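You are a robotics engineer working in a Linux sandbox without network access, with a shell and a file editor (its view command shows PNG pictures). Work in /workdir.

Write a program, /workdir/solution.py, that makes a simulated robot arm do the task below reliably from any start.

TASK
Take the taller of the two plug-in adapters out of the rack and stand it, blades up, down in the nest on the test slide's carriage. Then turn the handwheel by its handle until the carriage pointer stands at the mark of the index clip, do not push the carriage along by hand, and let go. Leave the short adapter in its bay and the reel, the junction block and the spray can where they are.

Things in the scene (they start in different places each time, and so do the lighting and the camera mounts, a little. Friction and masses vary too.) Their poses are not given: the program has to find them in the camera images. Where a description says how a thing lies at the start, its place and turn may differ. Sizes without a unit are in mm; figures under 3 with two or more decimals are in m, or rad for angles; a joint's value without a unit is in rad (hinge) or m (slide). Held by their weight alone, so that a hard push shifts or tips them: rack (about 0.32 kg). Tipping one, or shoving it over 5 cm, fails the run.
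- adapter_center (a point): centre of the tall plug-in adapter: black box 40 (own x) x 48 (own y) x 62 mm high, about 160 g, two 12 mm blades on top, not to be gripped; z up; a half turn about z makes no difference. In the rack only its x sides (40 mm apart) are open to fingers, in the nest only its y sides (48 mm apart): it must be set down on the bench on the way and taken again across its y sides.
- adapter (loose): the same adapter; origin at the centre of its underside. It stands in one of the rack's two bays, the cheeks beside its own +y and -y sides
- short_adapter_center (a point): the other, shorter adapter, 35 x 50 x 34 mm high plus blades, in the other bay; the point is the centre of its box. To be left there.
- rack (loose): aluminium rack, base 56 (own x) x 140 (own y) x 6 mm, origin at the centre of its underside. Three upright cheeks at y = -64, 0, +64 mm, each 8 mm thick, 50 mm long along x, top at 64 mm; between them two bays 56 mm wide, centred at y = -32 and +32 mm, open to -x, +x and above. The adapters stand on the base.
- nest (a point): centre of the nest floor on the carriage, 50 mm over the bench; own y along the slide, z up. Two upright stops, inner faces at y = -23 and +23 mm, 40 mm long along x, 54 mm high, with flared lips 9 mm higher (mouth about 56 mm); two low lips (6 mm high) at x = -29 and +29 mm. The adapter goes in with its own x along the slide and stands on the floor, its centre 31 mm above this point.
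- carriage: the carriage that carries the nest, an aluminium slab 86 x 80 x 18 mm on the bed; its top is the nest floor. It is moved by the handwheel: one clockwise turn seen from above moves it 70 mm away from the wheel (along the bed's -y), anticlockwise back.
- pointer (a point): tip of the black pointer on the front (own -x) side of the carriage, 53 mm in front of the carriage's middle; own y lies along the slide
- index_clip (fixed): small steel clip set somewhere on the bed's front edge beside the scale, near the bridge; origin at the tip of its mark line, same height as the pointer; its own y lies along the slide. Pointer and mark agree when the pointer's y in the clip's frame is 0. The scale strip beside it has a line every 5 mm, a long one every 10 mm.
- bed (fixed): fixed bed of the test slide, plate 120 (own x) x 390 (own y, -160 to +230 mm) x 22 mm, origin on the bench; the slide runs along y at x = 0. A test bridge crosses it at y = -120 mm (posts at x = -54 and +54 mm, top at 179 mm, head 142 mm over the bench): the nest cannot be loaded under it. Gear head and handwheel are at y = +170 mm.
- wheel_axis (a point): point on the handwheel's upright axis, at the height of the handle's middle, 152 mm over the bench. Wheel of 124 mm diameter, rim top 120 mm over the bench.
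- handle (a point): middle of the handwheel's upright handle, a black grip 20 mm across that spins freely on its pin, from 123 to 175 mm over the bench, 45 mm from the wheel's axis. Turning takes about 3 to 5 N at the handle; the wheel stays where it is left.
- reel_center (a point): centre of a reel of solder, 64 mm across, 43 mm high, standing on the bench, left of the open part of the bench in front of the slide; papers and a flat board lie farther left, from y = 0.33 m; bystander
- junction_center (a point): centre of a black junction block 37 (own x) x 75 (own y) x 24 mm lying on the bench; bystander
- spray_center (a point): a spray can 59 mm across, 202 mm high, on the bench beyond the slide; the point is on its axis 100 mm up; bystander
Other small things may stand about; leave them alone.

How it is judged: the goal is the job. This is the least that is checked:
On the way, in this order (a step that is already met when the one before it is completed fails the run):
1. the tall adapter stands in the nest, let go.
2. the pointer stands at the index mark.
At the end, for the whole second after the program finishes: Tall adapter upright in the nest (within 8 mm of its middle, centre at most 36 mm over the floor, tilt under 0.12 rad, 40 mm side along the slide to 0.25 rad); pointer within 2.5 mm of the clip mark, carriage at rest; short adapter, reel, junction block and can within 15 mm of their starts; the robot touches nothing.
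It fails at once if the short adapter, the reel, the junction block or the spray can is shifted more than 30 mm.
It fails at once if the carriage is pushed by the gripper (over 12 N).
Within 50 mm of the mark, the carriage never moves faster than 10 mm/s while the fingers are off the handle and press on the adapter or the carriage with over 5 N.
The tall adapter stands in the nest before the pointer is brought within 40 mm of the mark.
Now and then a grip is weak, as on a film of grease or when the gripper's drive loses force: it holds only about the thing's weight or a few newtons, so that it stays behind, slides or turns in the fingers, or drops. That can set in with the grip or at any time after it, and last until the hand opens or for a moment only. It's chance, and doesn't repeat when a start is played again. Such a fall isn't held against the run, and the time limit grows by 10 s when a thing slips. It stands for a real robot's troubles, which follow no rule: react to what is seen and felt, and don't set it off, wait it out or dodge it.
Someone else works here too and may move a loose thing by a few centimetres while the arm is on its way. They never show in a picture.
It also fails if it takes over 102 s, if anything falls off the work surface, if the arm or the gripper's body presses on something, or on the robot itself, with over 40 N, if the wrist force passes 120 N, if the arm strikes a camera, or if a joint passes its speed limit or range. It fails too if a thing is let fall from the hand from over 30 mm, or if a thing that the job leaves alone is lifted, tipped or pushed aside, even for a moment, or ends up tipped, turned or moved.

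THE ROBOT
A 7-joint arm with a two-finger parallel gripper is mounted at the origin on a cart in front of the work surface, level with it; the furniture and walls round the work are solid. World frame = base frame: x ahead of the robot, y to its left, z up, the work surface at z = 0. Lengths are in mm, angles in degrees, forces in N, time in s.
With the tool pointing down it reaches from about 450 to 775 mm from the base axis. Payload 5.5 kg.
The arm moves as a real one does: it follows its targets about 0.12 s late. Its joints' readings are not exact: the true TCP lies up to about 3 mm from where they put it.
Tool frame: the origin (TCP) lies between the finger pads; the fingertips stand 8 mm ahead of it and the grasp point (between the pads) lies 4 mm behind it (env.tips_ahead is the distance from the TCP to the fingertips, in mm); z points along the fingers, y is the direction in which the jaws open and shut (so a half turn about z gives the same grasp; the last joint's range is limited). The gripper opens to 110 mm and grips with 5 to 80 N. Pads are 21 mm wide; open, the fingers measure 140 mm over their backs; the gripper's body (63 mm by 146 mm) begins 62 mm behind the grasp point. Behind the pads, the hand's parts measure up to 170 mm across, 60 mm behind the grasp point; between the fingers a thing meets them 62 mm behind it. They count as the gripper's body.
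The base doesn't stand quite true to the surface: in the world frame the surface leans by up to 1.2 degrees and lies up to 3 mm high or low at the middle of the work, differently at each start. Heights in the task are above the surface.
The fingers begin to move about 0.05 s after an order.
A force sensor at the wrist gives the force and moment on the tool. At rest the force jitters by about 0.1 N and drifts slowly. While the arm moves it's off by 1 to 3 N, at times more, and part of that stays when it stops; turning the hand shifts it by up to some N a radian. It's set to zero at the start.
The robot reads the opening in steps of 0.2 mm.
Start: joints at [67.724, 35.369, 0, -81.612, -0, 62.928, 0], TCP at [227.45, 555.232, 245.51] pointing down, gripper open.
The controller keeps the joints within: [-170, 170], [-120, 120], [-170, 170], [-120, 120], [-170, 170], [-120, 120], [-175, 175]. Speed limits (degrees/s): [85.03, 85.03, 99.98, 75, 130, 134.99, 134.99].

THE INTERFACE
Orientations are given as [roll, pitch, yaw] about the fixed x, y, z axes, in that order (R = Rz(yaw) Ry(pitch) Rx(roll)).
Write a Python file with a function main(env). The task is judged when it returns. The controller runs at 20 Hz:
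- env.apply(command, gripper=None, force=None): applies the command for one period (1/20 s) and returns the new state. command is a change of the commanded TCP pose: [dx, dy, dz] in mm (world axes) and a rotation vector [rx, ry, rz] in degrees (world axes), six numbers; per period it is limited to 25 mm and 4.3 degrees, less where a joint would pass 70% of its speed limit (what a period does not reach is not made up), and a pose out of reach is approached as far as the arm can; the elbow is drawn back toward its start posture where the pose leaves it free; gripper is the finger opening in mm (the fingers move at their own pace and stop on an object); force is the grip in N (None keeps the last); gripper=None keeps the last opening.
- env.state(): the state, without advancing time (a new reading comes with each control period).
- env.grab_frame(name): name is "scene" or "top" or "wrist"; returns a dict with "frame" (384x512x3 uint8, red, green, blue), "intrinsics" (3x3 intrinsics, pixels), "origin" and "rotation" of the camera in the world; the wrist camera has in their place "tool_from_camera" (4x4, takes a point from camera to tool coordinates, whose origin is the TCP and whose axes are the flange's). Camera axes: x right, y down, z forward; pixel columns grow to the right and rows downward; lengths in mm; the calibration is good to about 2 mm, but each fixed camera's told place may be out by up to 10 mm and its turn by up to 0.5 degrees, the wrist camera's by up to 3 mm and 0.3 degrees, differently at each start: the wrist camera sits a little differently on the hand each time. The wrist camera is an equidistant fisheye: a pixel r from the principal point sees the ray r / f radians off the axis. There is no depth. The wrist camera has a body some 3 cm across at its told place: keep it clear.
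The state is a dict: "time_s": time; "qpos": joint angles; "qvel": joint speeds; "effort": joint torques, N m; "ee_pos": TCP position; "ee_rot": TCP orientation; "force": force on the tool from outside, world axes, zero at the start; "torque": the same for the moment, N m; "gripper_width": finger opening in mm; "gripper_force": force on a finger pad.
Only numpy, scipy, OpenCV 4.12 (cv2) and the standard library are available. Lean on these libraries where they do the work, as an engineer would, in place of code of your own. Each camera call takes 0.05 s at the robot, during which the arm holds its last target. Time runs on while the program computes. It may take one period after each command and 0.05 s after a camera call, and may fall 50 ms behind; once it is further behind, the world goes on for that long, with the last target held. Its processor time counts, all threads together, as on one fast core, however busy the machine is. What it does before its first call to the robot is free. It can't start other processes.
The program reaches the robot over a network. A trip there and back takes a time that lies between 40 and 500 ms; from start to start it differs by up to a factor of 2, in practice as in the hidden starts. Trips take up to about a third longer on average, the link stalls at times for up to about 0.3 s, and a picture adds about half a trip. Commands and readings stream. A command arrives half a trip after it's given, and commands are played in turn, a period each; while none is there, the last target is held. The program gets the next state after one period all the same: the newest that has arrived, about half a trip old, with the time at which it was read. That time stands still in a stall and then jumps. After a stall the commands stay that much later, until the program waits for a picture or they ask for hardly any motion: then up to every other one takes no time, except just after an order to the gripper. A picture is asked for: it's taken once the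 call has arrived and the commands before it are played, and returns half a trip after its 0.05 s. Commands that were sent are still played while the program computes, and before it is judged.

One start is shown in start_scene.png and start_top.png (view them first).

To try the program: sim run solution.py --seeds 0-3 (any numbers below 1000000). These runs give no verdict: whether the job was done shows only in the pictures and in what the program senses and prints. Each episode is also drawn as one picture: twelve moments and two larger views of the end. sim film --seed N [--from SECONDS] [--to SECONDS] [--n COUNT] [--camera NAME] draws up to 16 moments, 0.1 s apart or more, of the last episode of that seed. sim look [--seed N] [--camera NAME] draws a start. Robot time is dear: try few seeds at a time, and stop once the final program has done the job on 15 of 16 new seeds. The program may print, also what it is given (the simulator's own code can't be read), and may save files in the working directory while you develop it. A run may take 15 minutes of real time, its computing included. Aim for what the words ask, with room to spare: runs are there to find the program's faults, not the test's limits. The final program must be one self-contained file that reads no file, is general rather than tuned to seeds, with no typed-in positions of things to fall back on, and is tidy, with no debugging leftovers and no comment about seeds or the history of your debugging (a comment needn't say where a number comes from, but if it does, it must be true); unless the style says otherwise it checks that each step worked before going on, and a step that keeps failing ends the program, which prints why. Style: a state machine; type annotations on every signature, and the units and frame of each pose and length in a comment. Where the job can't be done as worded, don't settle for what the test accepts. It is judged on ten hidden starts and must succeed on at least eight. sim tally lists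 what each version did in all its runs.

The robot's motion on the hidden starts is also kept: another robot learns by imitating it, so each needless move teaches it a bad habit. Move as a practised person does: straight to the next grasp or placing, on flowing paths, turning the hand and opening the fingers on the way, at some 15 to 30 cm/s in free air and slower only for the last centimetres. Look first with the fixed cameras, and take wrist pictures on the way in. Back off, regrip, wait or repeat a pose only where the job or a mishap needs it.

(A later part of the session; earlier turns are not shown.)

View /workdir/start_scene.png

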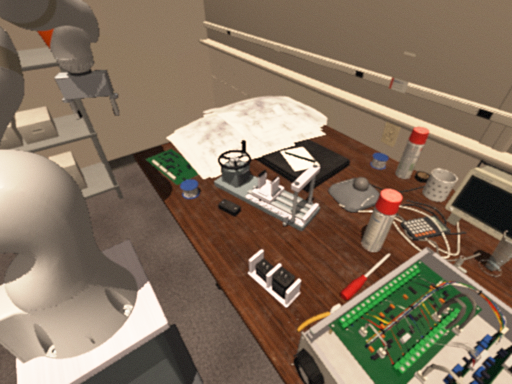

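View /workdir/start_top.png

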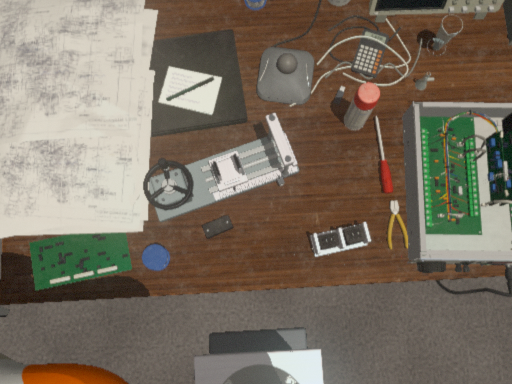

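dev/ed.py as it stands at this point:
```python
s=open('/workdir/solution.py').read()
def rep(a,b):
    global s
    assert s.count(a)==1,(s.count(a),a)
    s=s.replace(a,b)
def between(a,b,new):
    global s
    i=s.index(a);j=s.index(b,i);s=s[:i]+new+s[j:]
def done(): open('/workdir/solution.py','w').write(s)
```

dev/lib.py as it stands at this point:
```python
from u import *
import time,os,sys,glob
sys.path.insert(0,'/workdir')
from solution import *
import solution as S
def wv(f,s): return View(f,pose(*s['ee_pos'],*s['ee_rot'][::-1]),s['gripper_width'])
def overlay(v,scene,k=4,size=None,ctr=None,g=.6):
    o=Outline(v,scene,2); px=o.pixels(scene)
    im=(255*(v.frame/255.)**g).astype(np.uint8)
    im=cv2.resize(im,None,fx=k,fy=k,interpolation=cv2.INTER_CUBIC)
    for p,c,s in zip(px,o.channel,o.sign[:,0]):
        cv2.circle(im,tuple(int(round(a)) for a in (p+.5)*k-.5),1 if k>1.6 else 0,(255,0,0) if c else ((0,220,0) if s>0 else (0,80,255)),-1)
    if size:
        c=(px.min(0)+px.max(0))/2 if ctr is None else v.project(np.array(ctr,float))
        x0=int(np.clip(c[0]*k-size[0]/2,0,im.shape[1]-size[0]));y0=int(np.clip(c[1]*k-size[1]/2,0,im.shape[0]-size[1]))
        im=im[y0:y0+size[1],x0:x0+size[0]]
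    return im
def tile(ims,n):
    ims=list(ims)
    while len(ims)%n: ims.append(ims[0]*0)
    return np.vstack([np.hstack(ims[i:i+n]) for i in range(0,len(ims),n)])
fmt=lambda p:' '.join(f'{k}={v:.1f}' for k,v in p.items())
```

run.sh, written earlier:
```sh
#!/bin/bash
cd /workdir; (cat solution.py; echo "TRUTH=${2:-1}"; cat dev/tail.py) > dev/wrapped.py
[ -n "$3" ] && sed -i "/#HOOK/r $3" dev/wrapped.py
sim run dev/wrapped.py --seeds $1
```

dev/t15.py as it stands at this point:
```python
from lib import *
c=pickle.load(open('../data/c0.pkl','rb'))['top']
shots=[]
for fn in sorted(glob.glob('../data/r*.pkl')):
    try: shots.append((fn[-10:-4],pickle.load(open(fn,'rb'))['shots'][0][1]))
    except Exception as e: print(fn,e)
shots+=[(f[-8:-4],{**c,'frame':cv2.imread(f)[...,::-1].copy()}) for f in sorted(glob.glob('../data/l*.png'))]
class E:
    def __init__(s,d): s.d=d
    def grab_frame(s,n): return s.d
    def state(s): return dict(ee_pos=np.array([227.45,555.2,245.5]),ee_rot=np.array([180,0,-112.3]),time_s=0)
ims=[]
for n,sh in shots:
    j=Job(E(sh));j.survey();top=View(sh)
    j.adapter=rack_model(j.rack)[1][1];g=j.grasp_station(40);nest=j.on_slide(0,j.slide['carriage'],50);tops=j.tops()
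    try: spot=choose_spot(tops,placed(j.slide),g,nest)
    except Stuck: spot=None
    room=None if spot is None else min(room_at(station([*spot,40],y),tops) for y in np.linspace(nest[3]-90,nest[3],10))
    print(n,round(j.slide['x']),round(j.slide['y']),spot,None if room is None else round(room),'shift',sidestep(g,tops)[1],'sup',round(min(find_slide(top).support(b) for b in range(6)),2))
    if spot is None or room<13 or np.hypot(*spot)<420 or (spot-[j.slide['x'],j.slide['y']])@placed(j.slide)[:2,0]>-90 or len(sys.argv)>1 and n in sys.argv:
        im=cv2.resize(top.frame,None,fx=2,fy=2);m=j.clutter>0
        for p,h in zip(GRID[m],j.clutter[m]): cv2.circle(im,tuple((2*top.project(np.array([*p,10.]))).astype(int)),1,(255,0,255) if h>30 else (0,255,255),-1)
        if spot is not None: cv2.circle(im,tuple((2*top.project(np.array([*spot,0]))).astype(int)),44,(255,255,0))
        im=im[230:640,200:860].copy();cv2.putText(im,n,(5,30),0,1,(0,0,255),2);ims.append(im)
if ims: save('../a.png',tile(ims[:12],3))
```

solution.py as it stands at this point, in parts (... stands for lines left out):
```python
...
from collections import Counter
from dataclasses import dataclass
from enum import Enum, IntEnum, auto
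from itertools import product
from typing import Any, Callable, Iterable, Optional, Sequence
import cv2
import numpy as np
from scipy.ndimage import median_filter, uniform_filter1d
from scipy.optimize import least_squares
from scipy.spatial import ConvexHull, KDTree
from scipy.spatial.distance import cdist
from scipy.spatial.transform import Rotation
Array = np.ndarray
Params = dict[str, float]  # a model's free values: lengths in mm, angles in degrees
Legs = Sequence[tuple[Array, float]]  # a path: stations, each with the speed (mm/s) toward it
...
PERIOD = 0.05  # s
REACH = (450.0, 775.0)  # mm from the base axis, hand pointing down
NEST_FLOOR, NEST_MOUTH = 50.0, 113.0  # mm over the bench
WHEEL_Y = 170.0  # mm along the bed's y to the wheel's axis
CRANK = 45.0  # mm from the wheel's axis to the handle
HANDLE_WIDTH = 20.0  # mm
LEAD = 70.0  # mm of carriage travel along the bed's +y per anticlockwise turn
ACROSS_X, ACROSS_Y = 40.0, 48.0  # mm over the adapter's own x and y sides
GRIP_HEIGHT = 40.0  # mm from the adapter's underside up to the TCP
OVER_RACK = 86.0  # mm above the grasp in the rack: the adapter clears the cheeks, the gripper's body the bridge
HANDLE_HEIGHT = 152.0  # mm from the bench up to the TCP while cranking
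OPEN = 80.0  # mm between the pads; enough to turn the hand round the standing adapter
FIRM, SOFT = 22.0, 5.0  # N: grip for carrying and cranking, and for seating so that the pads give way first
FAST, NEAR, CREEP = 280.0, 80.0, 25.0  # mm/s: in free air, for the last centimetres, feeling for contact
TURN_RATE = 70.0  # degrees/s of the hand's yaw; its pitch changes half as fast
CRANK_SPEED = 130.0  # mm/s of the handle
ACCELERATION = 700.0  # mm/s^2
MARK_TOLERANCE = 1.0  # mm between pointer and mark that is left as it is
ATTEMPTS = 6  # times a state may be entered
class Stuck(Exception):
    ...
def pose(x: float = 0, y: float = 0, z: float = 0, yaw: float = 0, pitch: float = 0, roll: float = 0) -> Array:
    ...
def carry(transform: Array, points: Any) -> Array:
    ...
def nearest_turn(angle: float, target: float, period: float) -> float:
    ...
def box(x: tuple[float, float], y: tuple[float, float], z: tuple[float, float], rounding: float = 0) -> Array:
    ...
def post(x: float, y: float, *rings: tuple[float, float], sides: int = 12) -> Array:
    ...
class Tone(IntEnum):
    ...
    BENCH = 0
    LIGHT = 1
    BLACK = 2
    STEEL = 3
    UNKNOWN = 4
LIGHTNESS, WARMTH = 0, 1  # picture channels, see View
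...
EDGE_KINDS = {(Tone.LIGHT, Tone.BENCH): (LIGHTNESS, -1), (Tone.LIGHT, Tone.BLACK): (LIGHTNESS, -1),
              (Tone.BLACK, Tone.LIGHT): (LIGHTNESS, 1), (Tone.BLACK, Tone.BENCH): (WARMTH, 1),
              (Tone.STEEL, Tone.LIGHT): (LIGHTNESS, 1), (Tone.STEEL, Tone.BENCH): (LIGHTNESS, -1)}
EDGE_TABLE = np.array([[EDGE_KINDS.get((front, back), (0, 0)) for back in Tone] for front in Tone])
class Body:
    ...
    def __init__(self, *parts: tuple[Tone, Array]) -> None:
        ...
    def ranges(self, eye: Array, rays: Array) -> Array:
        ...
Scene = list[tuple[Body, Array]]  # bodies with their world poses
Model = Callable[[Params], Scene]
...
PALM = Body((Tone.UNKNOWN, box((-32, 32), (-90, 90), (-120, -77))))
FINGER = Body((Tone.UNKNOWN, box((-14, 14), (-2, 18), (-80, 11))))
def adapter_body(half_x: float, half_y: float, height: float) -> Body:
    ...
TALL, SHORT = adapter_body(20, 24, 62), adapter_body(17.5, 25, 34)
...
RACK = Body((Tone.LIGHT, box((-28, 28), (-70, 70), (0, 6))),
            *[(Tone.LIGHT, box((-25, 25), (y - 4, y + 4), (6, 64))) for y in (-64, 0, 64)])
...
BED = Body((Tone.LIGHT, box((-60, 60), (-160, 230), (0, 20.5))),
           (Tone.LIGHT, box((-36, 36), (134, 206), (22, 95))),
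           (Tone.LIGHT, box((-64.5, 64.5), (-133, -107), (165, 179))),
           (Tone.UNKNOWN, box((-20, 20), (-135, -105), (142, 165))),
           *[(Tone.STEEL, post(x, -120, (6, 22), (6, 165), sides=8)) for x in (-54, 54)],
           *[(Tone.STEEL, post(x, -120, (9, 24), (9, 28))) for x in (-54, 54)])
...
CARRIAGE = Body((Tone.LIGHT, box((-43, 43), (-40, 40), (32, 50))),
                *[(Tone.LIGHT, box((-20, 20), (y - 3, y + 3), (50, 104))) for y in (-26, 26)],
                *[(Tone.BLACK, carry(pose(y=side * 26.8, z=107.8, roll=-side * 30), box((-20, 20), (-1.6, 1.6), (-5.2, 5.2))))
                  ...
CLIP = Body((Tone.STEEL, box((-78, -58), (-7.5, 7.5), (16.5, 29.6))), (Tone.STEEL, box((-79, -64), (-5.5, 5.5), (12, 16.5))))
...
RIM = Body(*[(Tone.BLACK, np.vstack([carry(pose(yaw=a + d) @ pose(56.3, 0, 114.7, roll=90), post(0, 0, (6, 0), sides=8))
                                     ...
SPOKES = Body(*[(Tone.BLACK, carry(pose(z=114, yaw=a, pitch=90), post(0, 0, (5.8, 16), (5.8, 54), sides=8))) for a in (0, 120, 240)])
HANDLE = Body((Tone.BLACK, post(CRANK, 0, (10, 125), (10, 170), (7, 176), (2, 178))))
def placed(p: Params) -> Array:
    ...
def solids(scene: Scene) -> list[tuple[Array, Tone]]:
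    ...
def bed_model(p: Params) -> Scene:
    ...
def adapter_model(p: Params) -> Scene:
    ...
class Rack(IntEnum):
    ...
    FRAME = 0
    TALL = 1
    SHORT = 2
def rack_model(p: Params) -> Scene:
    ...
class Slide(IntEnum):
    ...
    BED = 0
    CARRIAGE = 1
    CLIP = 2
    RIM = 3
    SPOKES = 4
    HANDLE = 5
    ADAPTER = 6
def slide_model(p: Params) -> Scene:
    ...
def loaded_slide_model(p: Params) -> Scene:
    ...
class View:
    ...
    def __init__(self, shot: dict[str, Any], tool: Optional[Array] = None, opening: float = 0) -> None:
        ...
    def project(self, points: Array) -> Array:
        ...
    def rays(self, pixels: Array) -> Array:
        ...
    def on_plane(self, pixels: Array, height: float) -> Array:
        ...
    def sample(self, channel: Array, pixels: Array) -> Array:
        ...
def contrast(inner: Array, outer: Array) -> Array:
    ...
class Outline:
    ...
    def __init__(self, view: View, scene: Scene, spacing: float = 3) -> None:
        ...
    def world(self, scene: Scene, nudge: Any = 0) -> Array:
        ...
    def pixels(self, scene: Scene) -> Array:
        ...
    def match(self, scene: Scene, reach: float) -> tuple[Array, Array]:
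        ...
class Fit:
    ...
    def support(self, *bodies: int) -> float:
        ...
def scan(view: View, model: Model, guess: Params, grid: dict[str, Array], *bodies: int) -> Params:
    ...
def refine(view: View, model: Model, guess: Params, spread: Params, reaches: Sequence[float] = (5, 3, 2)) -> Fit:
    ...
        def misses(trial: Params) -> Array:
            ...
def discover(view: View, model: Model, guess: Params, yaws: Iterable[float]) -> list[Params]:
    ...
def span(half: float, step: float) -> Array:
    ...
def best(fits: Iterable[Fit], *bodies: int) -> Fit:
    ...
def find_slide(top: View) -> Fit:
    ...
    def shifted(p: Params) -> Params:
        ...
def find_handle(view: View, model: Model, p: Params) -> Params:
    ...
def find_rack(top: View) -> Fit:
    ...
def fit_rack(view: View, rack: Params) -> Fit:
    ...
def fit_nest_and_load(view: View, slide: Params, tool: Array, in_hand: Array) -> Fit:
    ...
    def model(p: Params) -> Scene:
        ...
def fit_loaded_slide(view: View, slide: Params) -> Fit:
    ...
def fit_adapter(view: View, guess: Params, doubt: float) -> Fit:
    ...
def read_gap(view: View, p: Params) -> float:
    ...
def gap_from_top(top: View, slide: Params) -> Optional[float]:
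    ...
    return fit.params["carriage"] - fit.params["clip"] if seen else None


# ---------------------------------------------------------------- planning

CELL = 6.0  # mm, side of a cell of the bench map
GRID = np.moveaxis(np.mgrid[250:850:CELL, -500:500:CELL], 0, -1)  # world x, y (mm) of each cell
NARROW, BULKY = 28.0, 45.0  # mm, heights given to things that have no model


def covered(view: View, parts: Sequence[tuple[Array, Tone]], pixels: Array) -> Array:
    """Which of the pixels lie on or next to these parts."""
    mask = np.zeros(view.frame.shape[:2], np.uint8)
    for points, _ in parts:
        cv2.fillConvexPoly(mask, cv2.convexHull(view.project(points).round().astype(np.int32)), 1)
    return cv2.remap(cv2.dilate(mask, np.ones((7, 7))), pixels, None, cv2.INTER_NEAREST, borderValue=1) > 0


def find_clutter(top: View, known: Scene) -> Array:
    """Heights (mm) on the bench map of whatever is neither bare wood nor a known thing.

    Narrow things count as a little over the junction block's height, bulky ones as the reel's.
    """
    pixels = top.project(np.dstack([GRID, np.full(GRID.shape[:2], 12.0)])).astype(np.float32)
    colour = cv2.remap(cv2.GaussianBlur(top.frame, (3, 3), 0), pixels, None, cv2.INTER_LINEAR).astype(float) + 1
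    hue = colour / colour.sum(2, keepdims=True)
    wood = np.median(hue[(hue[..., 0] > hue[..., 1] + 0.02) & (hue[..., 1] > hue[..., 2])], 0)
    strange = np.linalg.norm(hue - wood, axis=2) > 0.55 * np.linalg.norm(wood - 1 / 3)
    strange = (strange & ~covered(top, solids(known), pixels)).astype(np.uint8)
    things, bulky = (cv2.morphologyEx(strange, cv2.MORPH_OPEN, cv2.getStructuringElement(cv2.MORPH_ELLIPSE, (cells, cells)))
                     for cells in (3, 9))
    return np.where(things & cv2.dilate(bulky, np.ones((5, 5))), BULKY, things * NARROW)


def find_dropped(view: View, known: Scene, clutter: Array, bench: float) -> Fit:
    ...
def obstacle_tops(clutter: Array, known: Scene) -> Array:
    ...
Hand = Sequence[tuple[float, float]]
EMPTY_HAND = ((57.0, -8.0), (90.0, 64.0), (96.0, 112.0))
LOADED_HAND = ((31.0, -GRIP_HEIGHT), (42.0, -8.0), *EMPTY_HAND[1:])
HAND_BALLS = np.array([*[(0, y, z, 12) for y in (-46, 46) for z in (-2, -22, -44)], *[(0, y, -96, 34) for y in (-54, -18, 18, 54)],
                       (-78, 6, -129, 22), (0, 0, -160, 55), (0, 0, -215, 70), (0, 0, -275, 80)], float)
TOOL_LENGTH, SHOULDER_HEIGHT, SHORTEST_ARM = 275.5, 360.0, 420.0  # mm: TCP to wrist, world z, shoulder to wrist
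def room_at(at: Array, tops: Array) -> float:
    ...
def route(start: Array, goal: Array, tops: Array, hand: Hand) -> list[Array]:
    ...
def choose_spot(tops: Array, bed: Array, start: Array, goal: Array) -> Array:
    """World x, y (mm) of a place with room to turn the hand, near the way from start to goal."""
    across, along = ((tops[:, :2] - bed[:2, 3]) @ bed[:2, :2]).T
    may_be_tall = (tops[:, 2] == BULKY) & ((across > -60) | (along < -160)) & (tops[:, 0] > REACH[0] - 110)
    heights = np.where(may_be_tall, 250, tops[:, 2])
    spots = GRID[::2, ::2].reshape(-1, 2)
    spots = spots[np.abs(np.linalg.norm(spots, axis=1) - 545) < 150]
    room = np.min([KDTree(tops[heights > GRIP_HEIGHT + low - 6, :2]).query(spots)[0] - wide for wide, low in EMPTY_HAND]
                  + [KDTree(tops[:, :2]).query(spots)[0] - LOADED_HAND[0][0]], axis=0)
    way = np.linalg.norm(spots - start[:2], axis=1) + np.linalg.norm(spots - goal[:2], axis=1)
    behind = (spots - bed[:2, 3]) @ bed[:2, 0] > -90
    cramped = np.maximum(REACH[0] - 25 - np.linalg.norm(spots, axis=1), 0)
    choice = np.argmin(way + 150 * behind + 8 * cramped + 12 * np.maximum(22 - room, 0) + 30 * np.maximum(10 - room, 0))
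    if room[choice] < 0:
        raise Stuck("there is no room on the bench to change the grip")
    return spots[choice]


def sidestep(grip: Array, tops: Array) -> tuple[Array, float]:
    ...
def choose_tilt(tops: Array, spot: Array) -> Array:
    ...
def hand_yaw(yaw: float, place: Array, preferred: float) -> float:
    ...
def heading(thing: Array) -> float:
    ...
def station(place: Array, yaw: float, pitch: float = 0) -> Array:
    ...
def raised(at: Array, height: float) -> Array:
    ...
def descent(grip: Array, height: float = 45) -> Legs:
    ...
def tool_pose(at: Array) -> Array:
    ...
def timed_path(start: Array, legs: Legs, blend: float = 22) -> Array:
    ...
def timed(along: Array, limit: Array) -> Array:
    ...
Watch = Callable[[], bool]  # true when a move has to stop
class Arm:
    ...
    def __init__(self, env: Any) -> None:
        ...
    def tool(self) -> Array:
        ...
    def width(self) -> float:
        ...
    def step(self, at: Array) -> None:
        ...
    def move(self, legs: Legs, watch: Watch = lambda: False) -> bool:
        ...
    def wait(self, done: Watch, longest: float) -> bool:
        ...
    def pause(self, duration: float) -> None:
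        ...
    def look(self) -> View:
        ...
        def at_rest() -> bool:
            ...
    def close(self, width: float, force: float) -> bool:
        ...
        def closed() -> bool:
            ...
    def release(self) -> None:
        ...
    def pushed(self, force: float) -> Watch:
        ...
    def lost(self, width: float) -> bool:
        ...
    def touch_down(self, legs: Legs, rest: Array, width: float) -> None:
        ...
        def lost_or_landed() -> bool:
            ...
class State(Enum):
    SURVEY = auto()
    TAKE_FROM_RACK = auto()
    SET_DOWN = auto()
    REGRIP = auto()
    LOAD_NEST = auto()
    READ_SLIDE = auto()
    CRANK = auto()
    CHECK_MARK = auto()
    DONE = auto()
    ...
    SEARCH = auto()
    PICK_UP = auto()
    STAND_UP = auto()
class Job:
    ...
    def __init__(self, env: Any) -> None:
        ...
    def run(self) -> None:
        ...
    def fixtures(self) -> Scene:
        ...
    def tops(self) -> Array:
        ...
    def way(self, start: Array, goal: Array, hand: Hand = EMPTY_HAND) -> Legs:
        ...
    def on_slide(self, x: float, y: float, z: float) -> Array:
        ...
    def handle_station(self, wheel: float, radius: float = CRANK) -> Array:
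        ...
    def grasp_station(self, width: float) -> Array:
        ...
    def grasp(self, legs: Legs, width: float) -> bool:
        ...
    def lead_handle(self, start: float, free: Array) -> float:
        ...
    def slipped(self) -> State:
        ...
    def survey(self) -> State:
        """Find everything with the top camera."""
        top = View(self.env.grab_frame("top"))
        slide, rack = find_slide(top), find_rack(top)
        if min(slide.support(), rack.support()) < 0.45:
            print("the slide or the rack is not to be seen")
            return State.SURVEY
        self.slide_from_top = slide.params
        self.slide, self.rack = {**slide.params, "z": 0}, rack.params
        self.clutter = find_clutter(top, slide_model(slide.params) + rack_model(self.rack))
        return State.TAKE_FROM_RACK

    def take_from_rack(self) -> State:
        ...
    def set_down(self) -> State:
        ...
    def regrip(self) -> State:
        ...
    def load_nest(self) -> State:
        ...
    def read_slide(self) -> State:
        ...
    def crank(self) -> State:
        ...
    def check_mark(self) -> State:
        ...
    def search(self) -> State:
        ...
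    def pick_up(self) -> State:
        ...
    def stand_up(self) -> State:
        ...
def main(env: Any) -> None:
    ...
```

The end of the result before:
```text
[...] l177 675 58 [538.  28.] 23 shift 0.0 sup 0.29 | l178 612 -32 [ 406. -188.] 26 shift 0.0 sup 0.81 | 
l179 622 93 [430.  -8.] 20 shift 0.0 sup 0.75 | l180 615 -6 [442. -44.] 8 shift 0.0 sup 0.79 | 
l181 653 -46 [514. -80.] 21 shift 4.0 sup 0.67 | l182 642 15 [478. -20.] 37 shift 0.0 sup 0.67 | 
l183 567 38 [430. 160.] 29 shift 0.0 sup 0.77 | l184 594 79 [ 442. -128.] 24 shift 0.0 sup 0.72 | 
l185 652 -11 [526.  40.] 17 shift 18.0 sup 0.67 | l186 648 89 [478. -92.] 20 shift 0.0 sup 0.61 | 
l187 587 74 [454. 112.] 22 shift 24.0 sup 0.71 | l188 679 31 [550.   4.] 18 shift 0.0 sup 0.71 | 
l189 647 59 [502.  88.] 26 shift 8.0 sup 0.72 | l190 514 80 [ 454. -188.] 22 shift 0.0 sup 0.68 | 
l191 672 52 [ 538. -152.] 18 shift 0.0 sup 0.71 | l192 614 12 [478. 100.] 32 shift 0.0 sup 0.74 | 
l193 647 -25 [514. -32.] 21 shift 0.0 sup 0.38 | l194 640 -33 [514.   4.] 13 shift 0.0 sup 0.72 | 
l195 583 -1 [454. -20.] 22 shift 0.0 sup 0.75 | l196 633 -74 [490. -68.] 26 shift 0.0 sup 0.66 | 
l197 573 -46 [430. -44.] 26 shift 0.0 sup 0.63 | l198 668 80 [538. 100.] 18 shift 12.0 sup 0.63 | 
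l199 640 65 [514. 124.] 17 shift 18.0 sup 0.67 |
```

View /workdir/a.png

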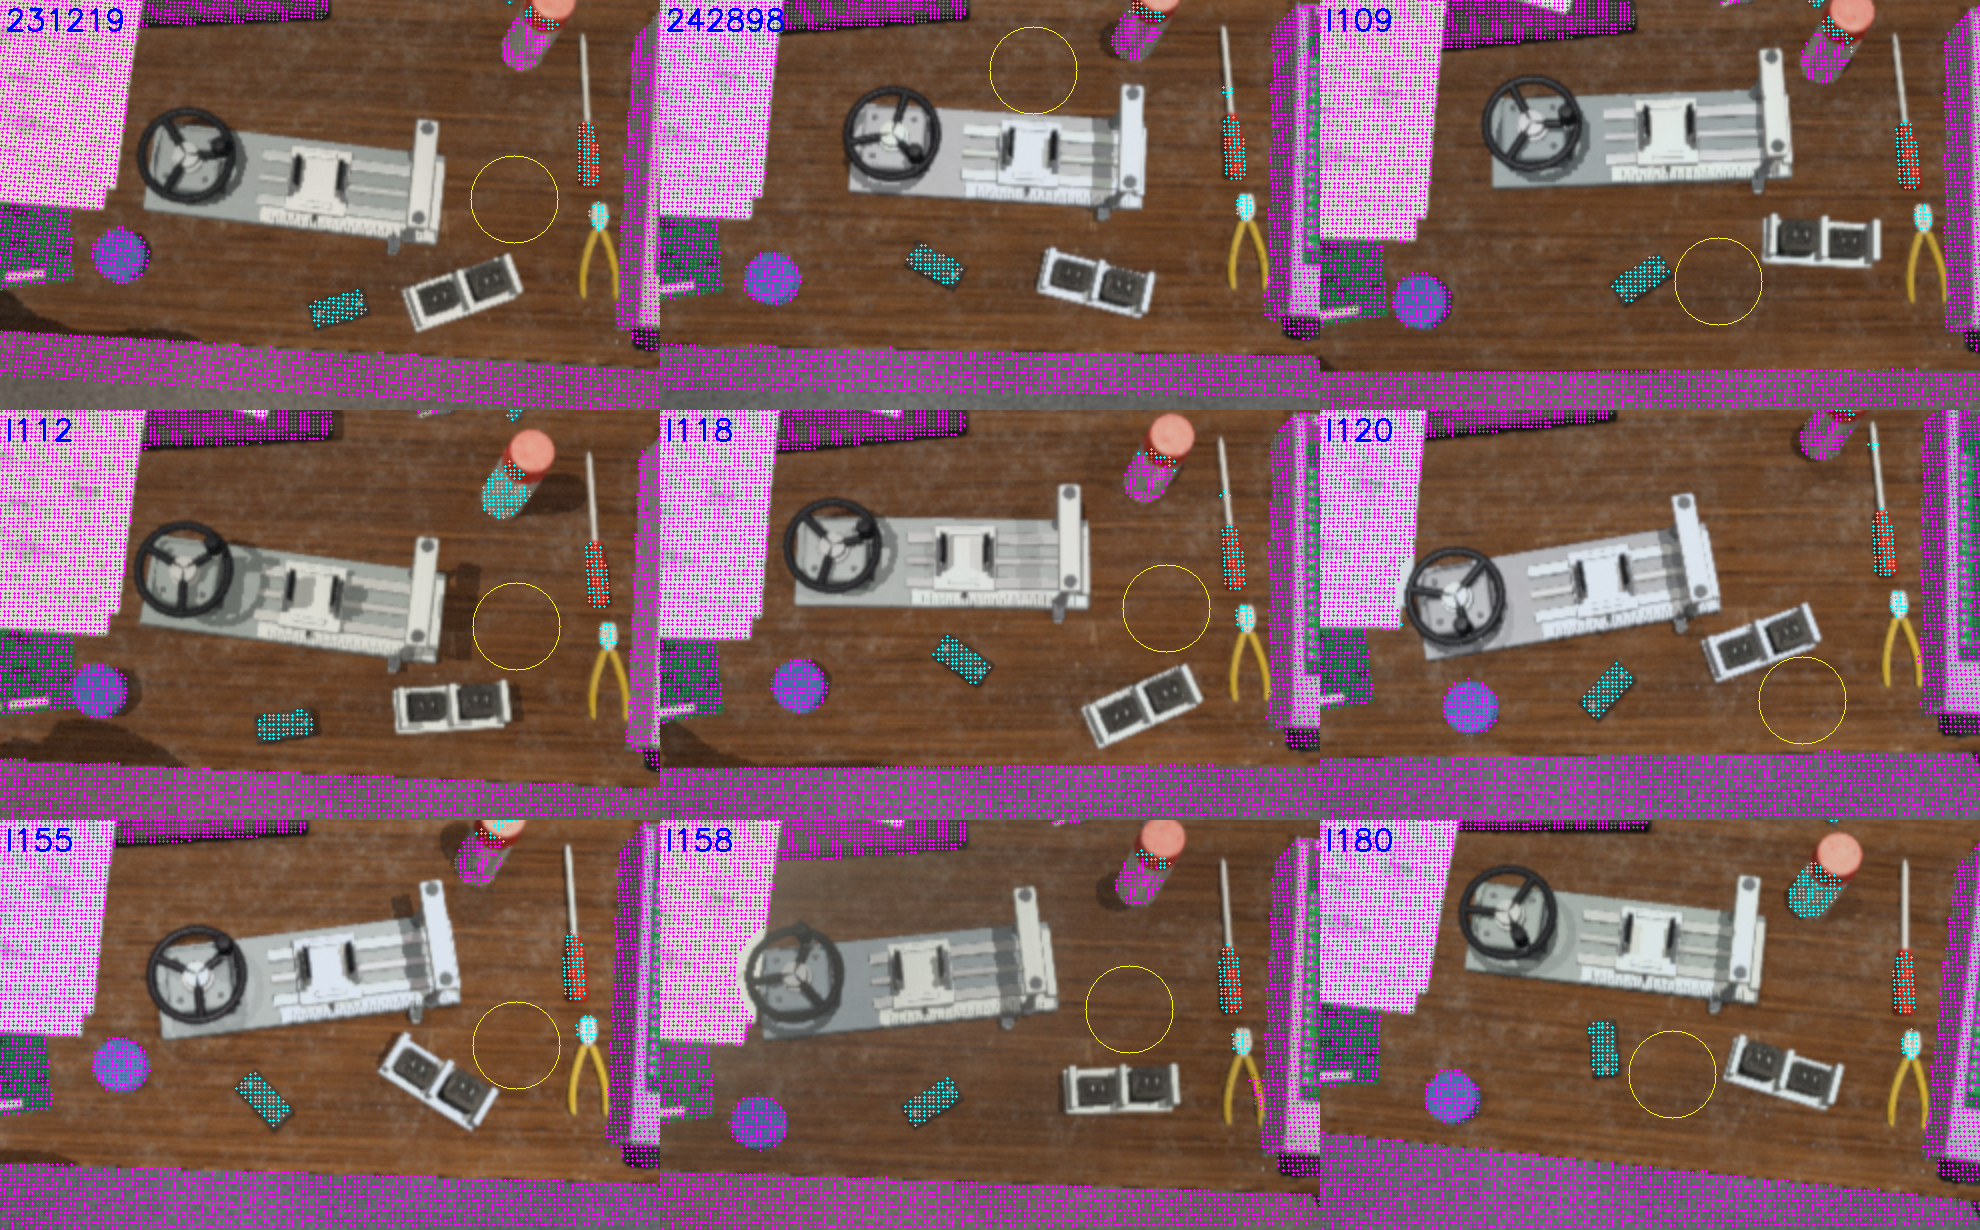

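```bash
cd /workdir/dev; python3 - <<'E'
from ed import *
rep("def find_clutter(top: View, known: Scene)","def find_clutter(top: View, known: Scene, bed: Array)")
rep("""    Narrow things count as a little over the junction block's height, bulky ones as the reel's.
""","""    Narrow things count as a little higher than the junction block. Bulky ones count as the reel,
    or as the spray can if they stand off the bridge's end of the bed (a world pose).
""")
rep("for cells in (3, 9))","for cells in (3, 7))")
rep("    return np.where(things & cv2.dilate(bulky, np.ones((5, 5))), BULKY, things * NARROW)",
"""    past_bridge = ((GRID - bed[:2, 3]) @ bed[:2, 1] < -100) & (GRID[..., 0] > REACH[0] - 90)
    return np.where(things & cv2.dilate(bulky, np.ones((5, 5))), np.where(past_bridge, 205.0, 45.0), things * 28.0)""")
rep("NARROW, BULKY = 28.0, 45.0  # mm, heights given to things that have no model\n","")
rep("slide_model(slide.params) + rack_model(self.rack))","slide_model(slide.params) + rack_model(self.rack), placed(self.slide))")
between('''    across, along = ((tops''','''    if room[choice]''','''    spots = GRID[::2, ::2].reshape(-1, 2)
    spots = spots[(np.linalg.norm(spots, axis=1) > REACH[0] - 55) & ((spots - bed[:2, 3]) @ bed[:2, 0] < 40)]
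    room = np.min([KDTree(tops[tops[:, 2] > GRIP_HEIGHT + low - 13, :2]).query(spots)[0] - wide for wide, low in EMPTY_HAND]
                  + [KDTree(tops[:, :2]).query(spots)[0] - LOADED_HAND[0][0]], axis=0)
    way = np.linalg.norm(spots - start[:2], axis=1) + np.linalg.norm(spots - goal[:2], axis=1)
    behind_bridge = ((spots - bed[:2, 3]) @ bed[:2, :2] * [1, -1] > [-150, 130]).all(1)
    cramped = np.maximum(REACH[0] - 25 - np.linalg.norm(spots, axis=1), 0)
    choice = np.argmin(way + 150 * behind_bridge + 8 * cramped + 6 * np.maximum(22 - room, 0) + 40 * np.maximum(10 - room, 0))
''')
rep("tops[:, 2] > GRIP_HEIGHT + low - 13","tops[:, 2] > GRIP_HEIGHT + low - 6")
done()
E
python3 - <<'E'
from lib import *
c=pickle.load(open('../data/c0.pkl','rb'))['top'];ims=[]
for n in (177,193,100):
    top=View({**c,'frame':cv2.imread(f'../data/l{n}.png')[...,::-1].copy()});t=time.time();f=find_slide(top);print(time.time()-t,fmt(f.params),[round(f.support(b),2) for b in range(6)])
E
python3 t15.py | grep -c None; ./run.sh 166; ./run.sh 187;./run.sh 18
```

```text
0.2050645351409912 x=675.4 y=58.1 z=-24.9 yaw=4.8 lean_x=0.0 lean_y=0.0 carriage=15.0 clip=-114.7 wheel=216.0 across=0.0 along=0.0 [0.75, 0.75, 0.76, 0.72, 0.66, 0.29]
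0.19929766654968262 x=647.0 y=-24.8 z=3.5 yaw=-4.8 lean_x=0.0 lean_y=0.0 carriage=0.1 clip=-103.2 wheel=259.4 across=0.0 along=0.0 [0.67, 0.67, 0.79, 0.78, 0.94, 0.38]
0.1939404010772705 x=582.9 y=-13.8 z=-16.6 yaw=0.0 lean_x=0.0 lean_y=0.0 carriage=-2.6 clip=-101.6 wheel=241.8 across=0.0 along=0.0 [0.77, 0.66, 0.78, 0.74, 0.78, 0.46]
0
seed 166: stopped at 6.23 s: the force at the wrist passed 120 N (6.23 s, 0.49 s of it while the program computed)
  peaks (forces smoothed over 0.04 s; joint_speed as a share of its limit): {'wrist_N': 136.95, 'joint_speed': 0.43}
  printed:
      0.0 s  SURVEY
    data/r300035.pkl
      0.0 s  TAKE_FROM_RACK
    the grasp missed
      5.3 s  TAKE_FROM_RACK
seed 166 drawn, picture: /workdir/pics/film_35_166.png
1 run
seed 187: ran (26.93 s, 0.59 s of it while the program computed)
  peaks (forces smoothed over 0.04 s; joint_speed as a share of its limit): {'wrist_N': 12.96, 'joint_speed': 0.58}
  printed:
      0.0 s  SURVEY
    data/r294199.pkl
      0.0 s  TAKE_FROM_RACK
      5.6 s  SET_DOWN
     10.4 s  REGRIP
     11.5 s  LOAD_NEST
     14.9 s  READ_SLIDE
    gaps 105.9193894255752 107.89811837027621 seat [1.2, -0.6, 0.2, 0.0]
     16.3 s  CRANK
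     22.2 s  CHECK_MARK
    top gap -0.33218022011025994
    done 22.6583
seed 187 drawn, picture: /workdir/pics/film_36_187.png
1 run
seed 18: ran (32.64 s, 1.12 s of it while the program computed)
  peaks (forces smoothed over 0.04 s; joint_speed as a share of its limit): {'wrist_N': 20.09, 'joint_speed': 0.47}
  printed:
      0.0 s  SURVEY
    data/r231219.pkl
      0.0 s  TAKE_FROM_RACK
      6.2 s  SET_DOWN
     11.0 s  REGRIP
     11.9 s  LOAD_NEST
    the adapter slipped
     12.7 s  SEARCH
     13.9 s  PICK_UP
     16.4 s  LOAD_NEST
     20.6 s  READ_SLIDE
    gaps 107.02555325101662 108.38392703170574 seat [1.5, -0.9, 0.5, 0.1]
     21.9 s  CRANK
     27.9 s  CHECK_MARK
    top gap -0.9315606741308358
    done 28.3417
seed 18 drawn, picture: /workdir/pics/film_37_18.png
1 run
```

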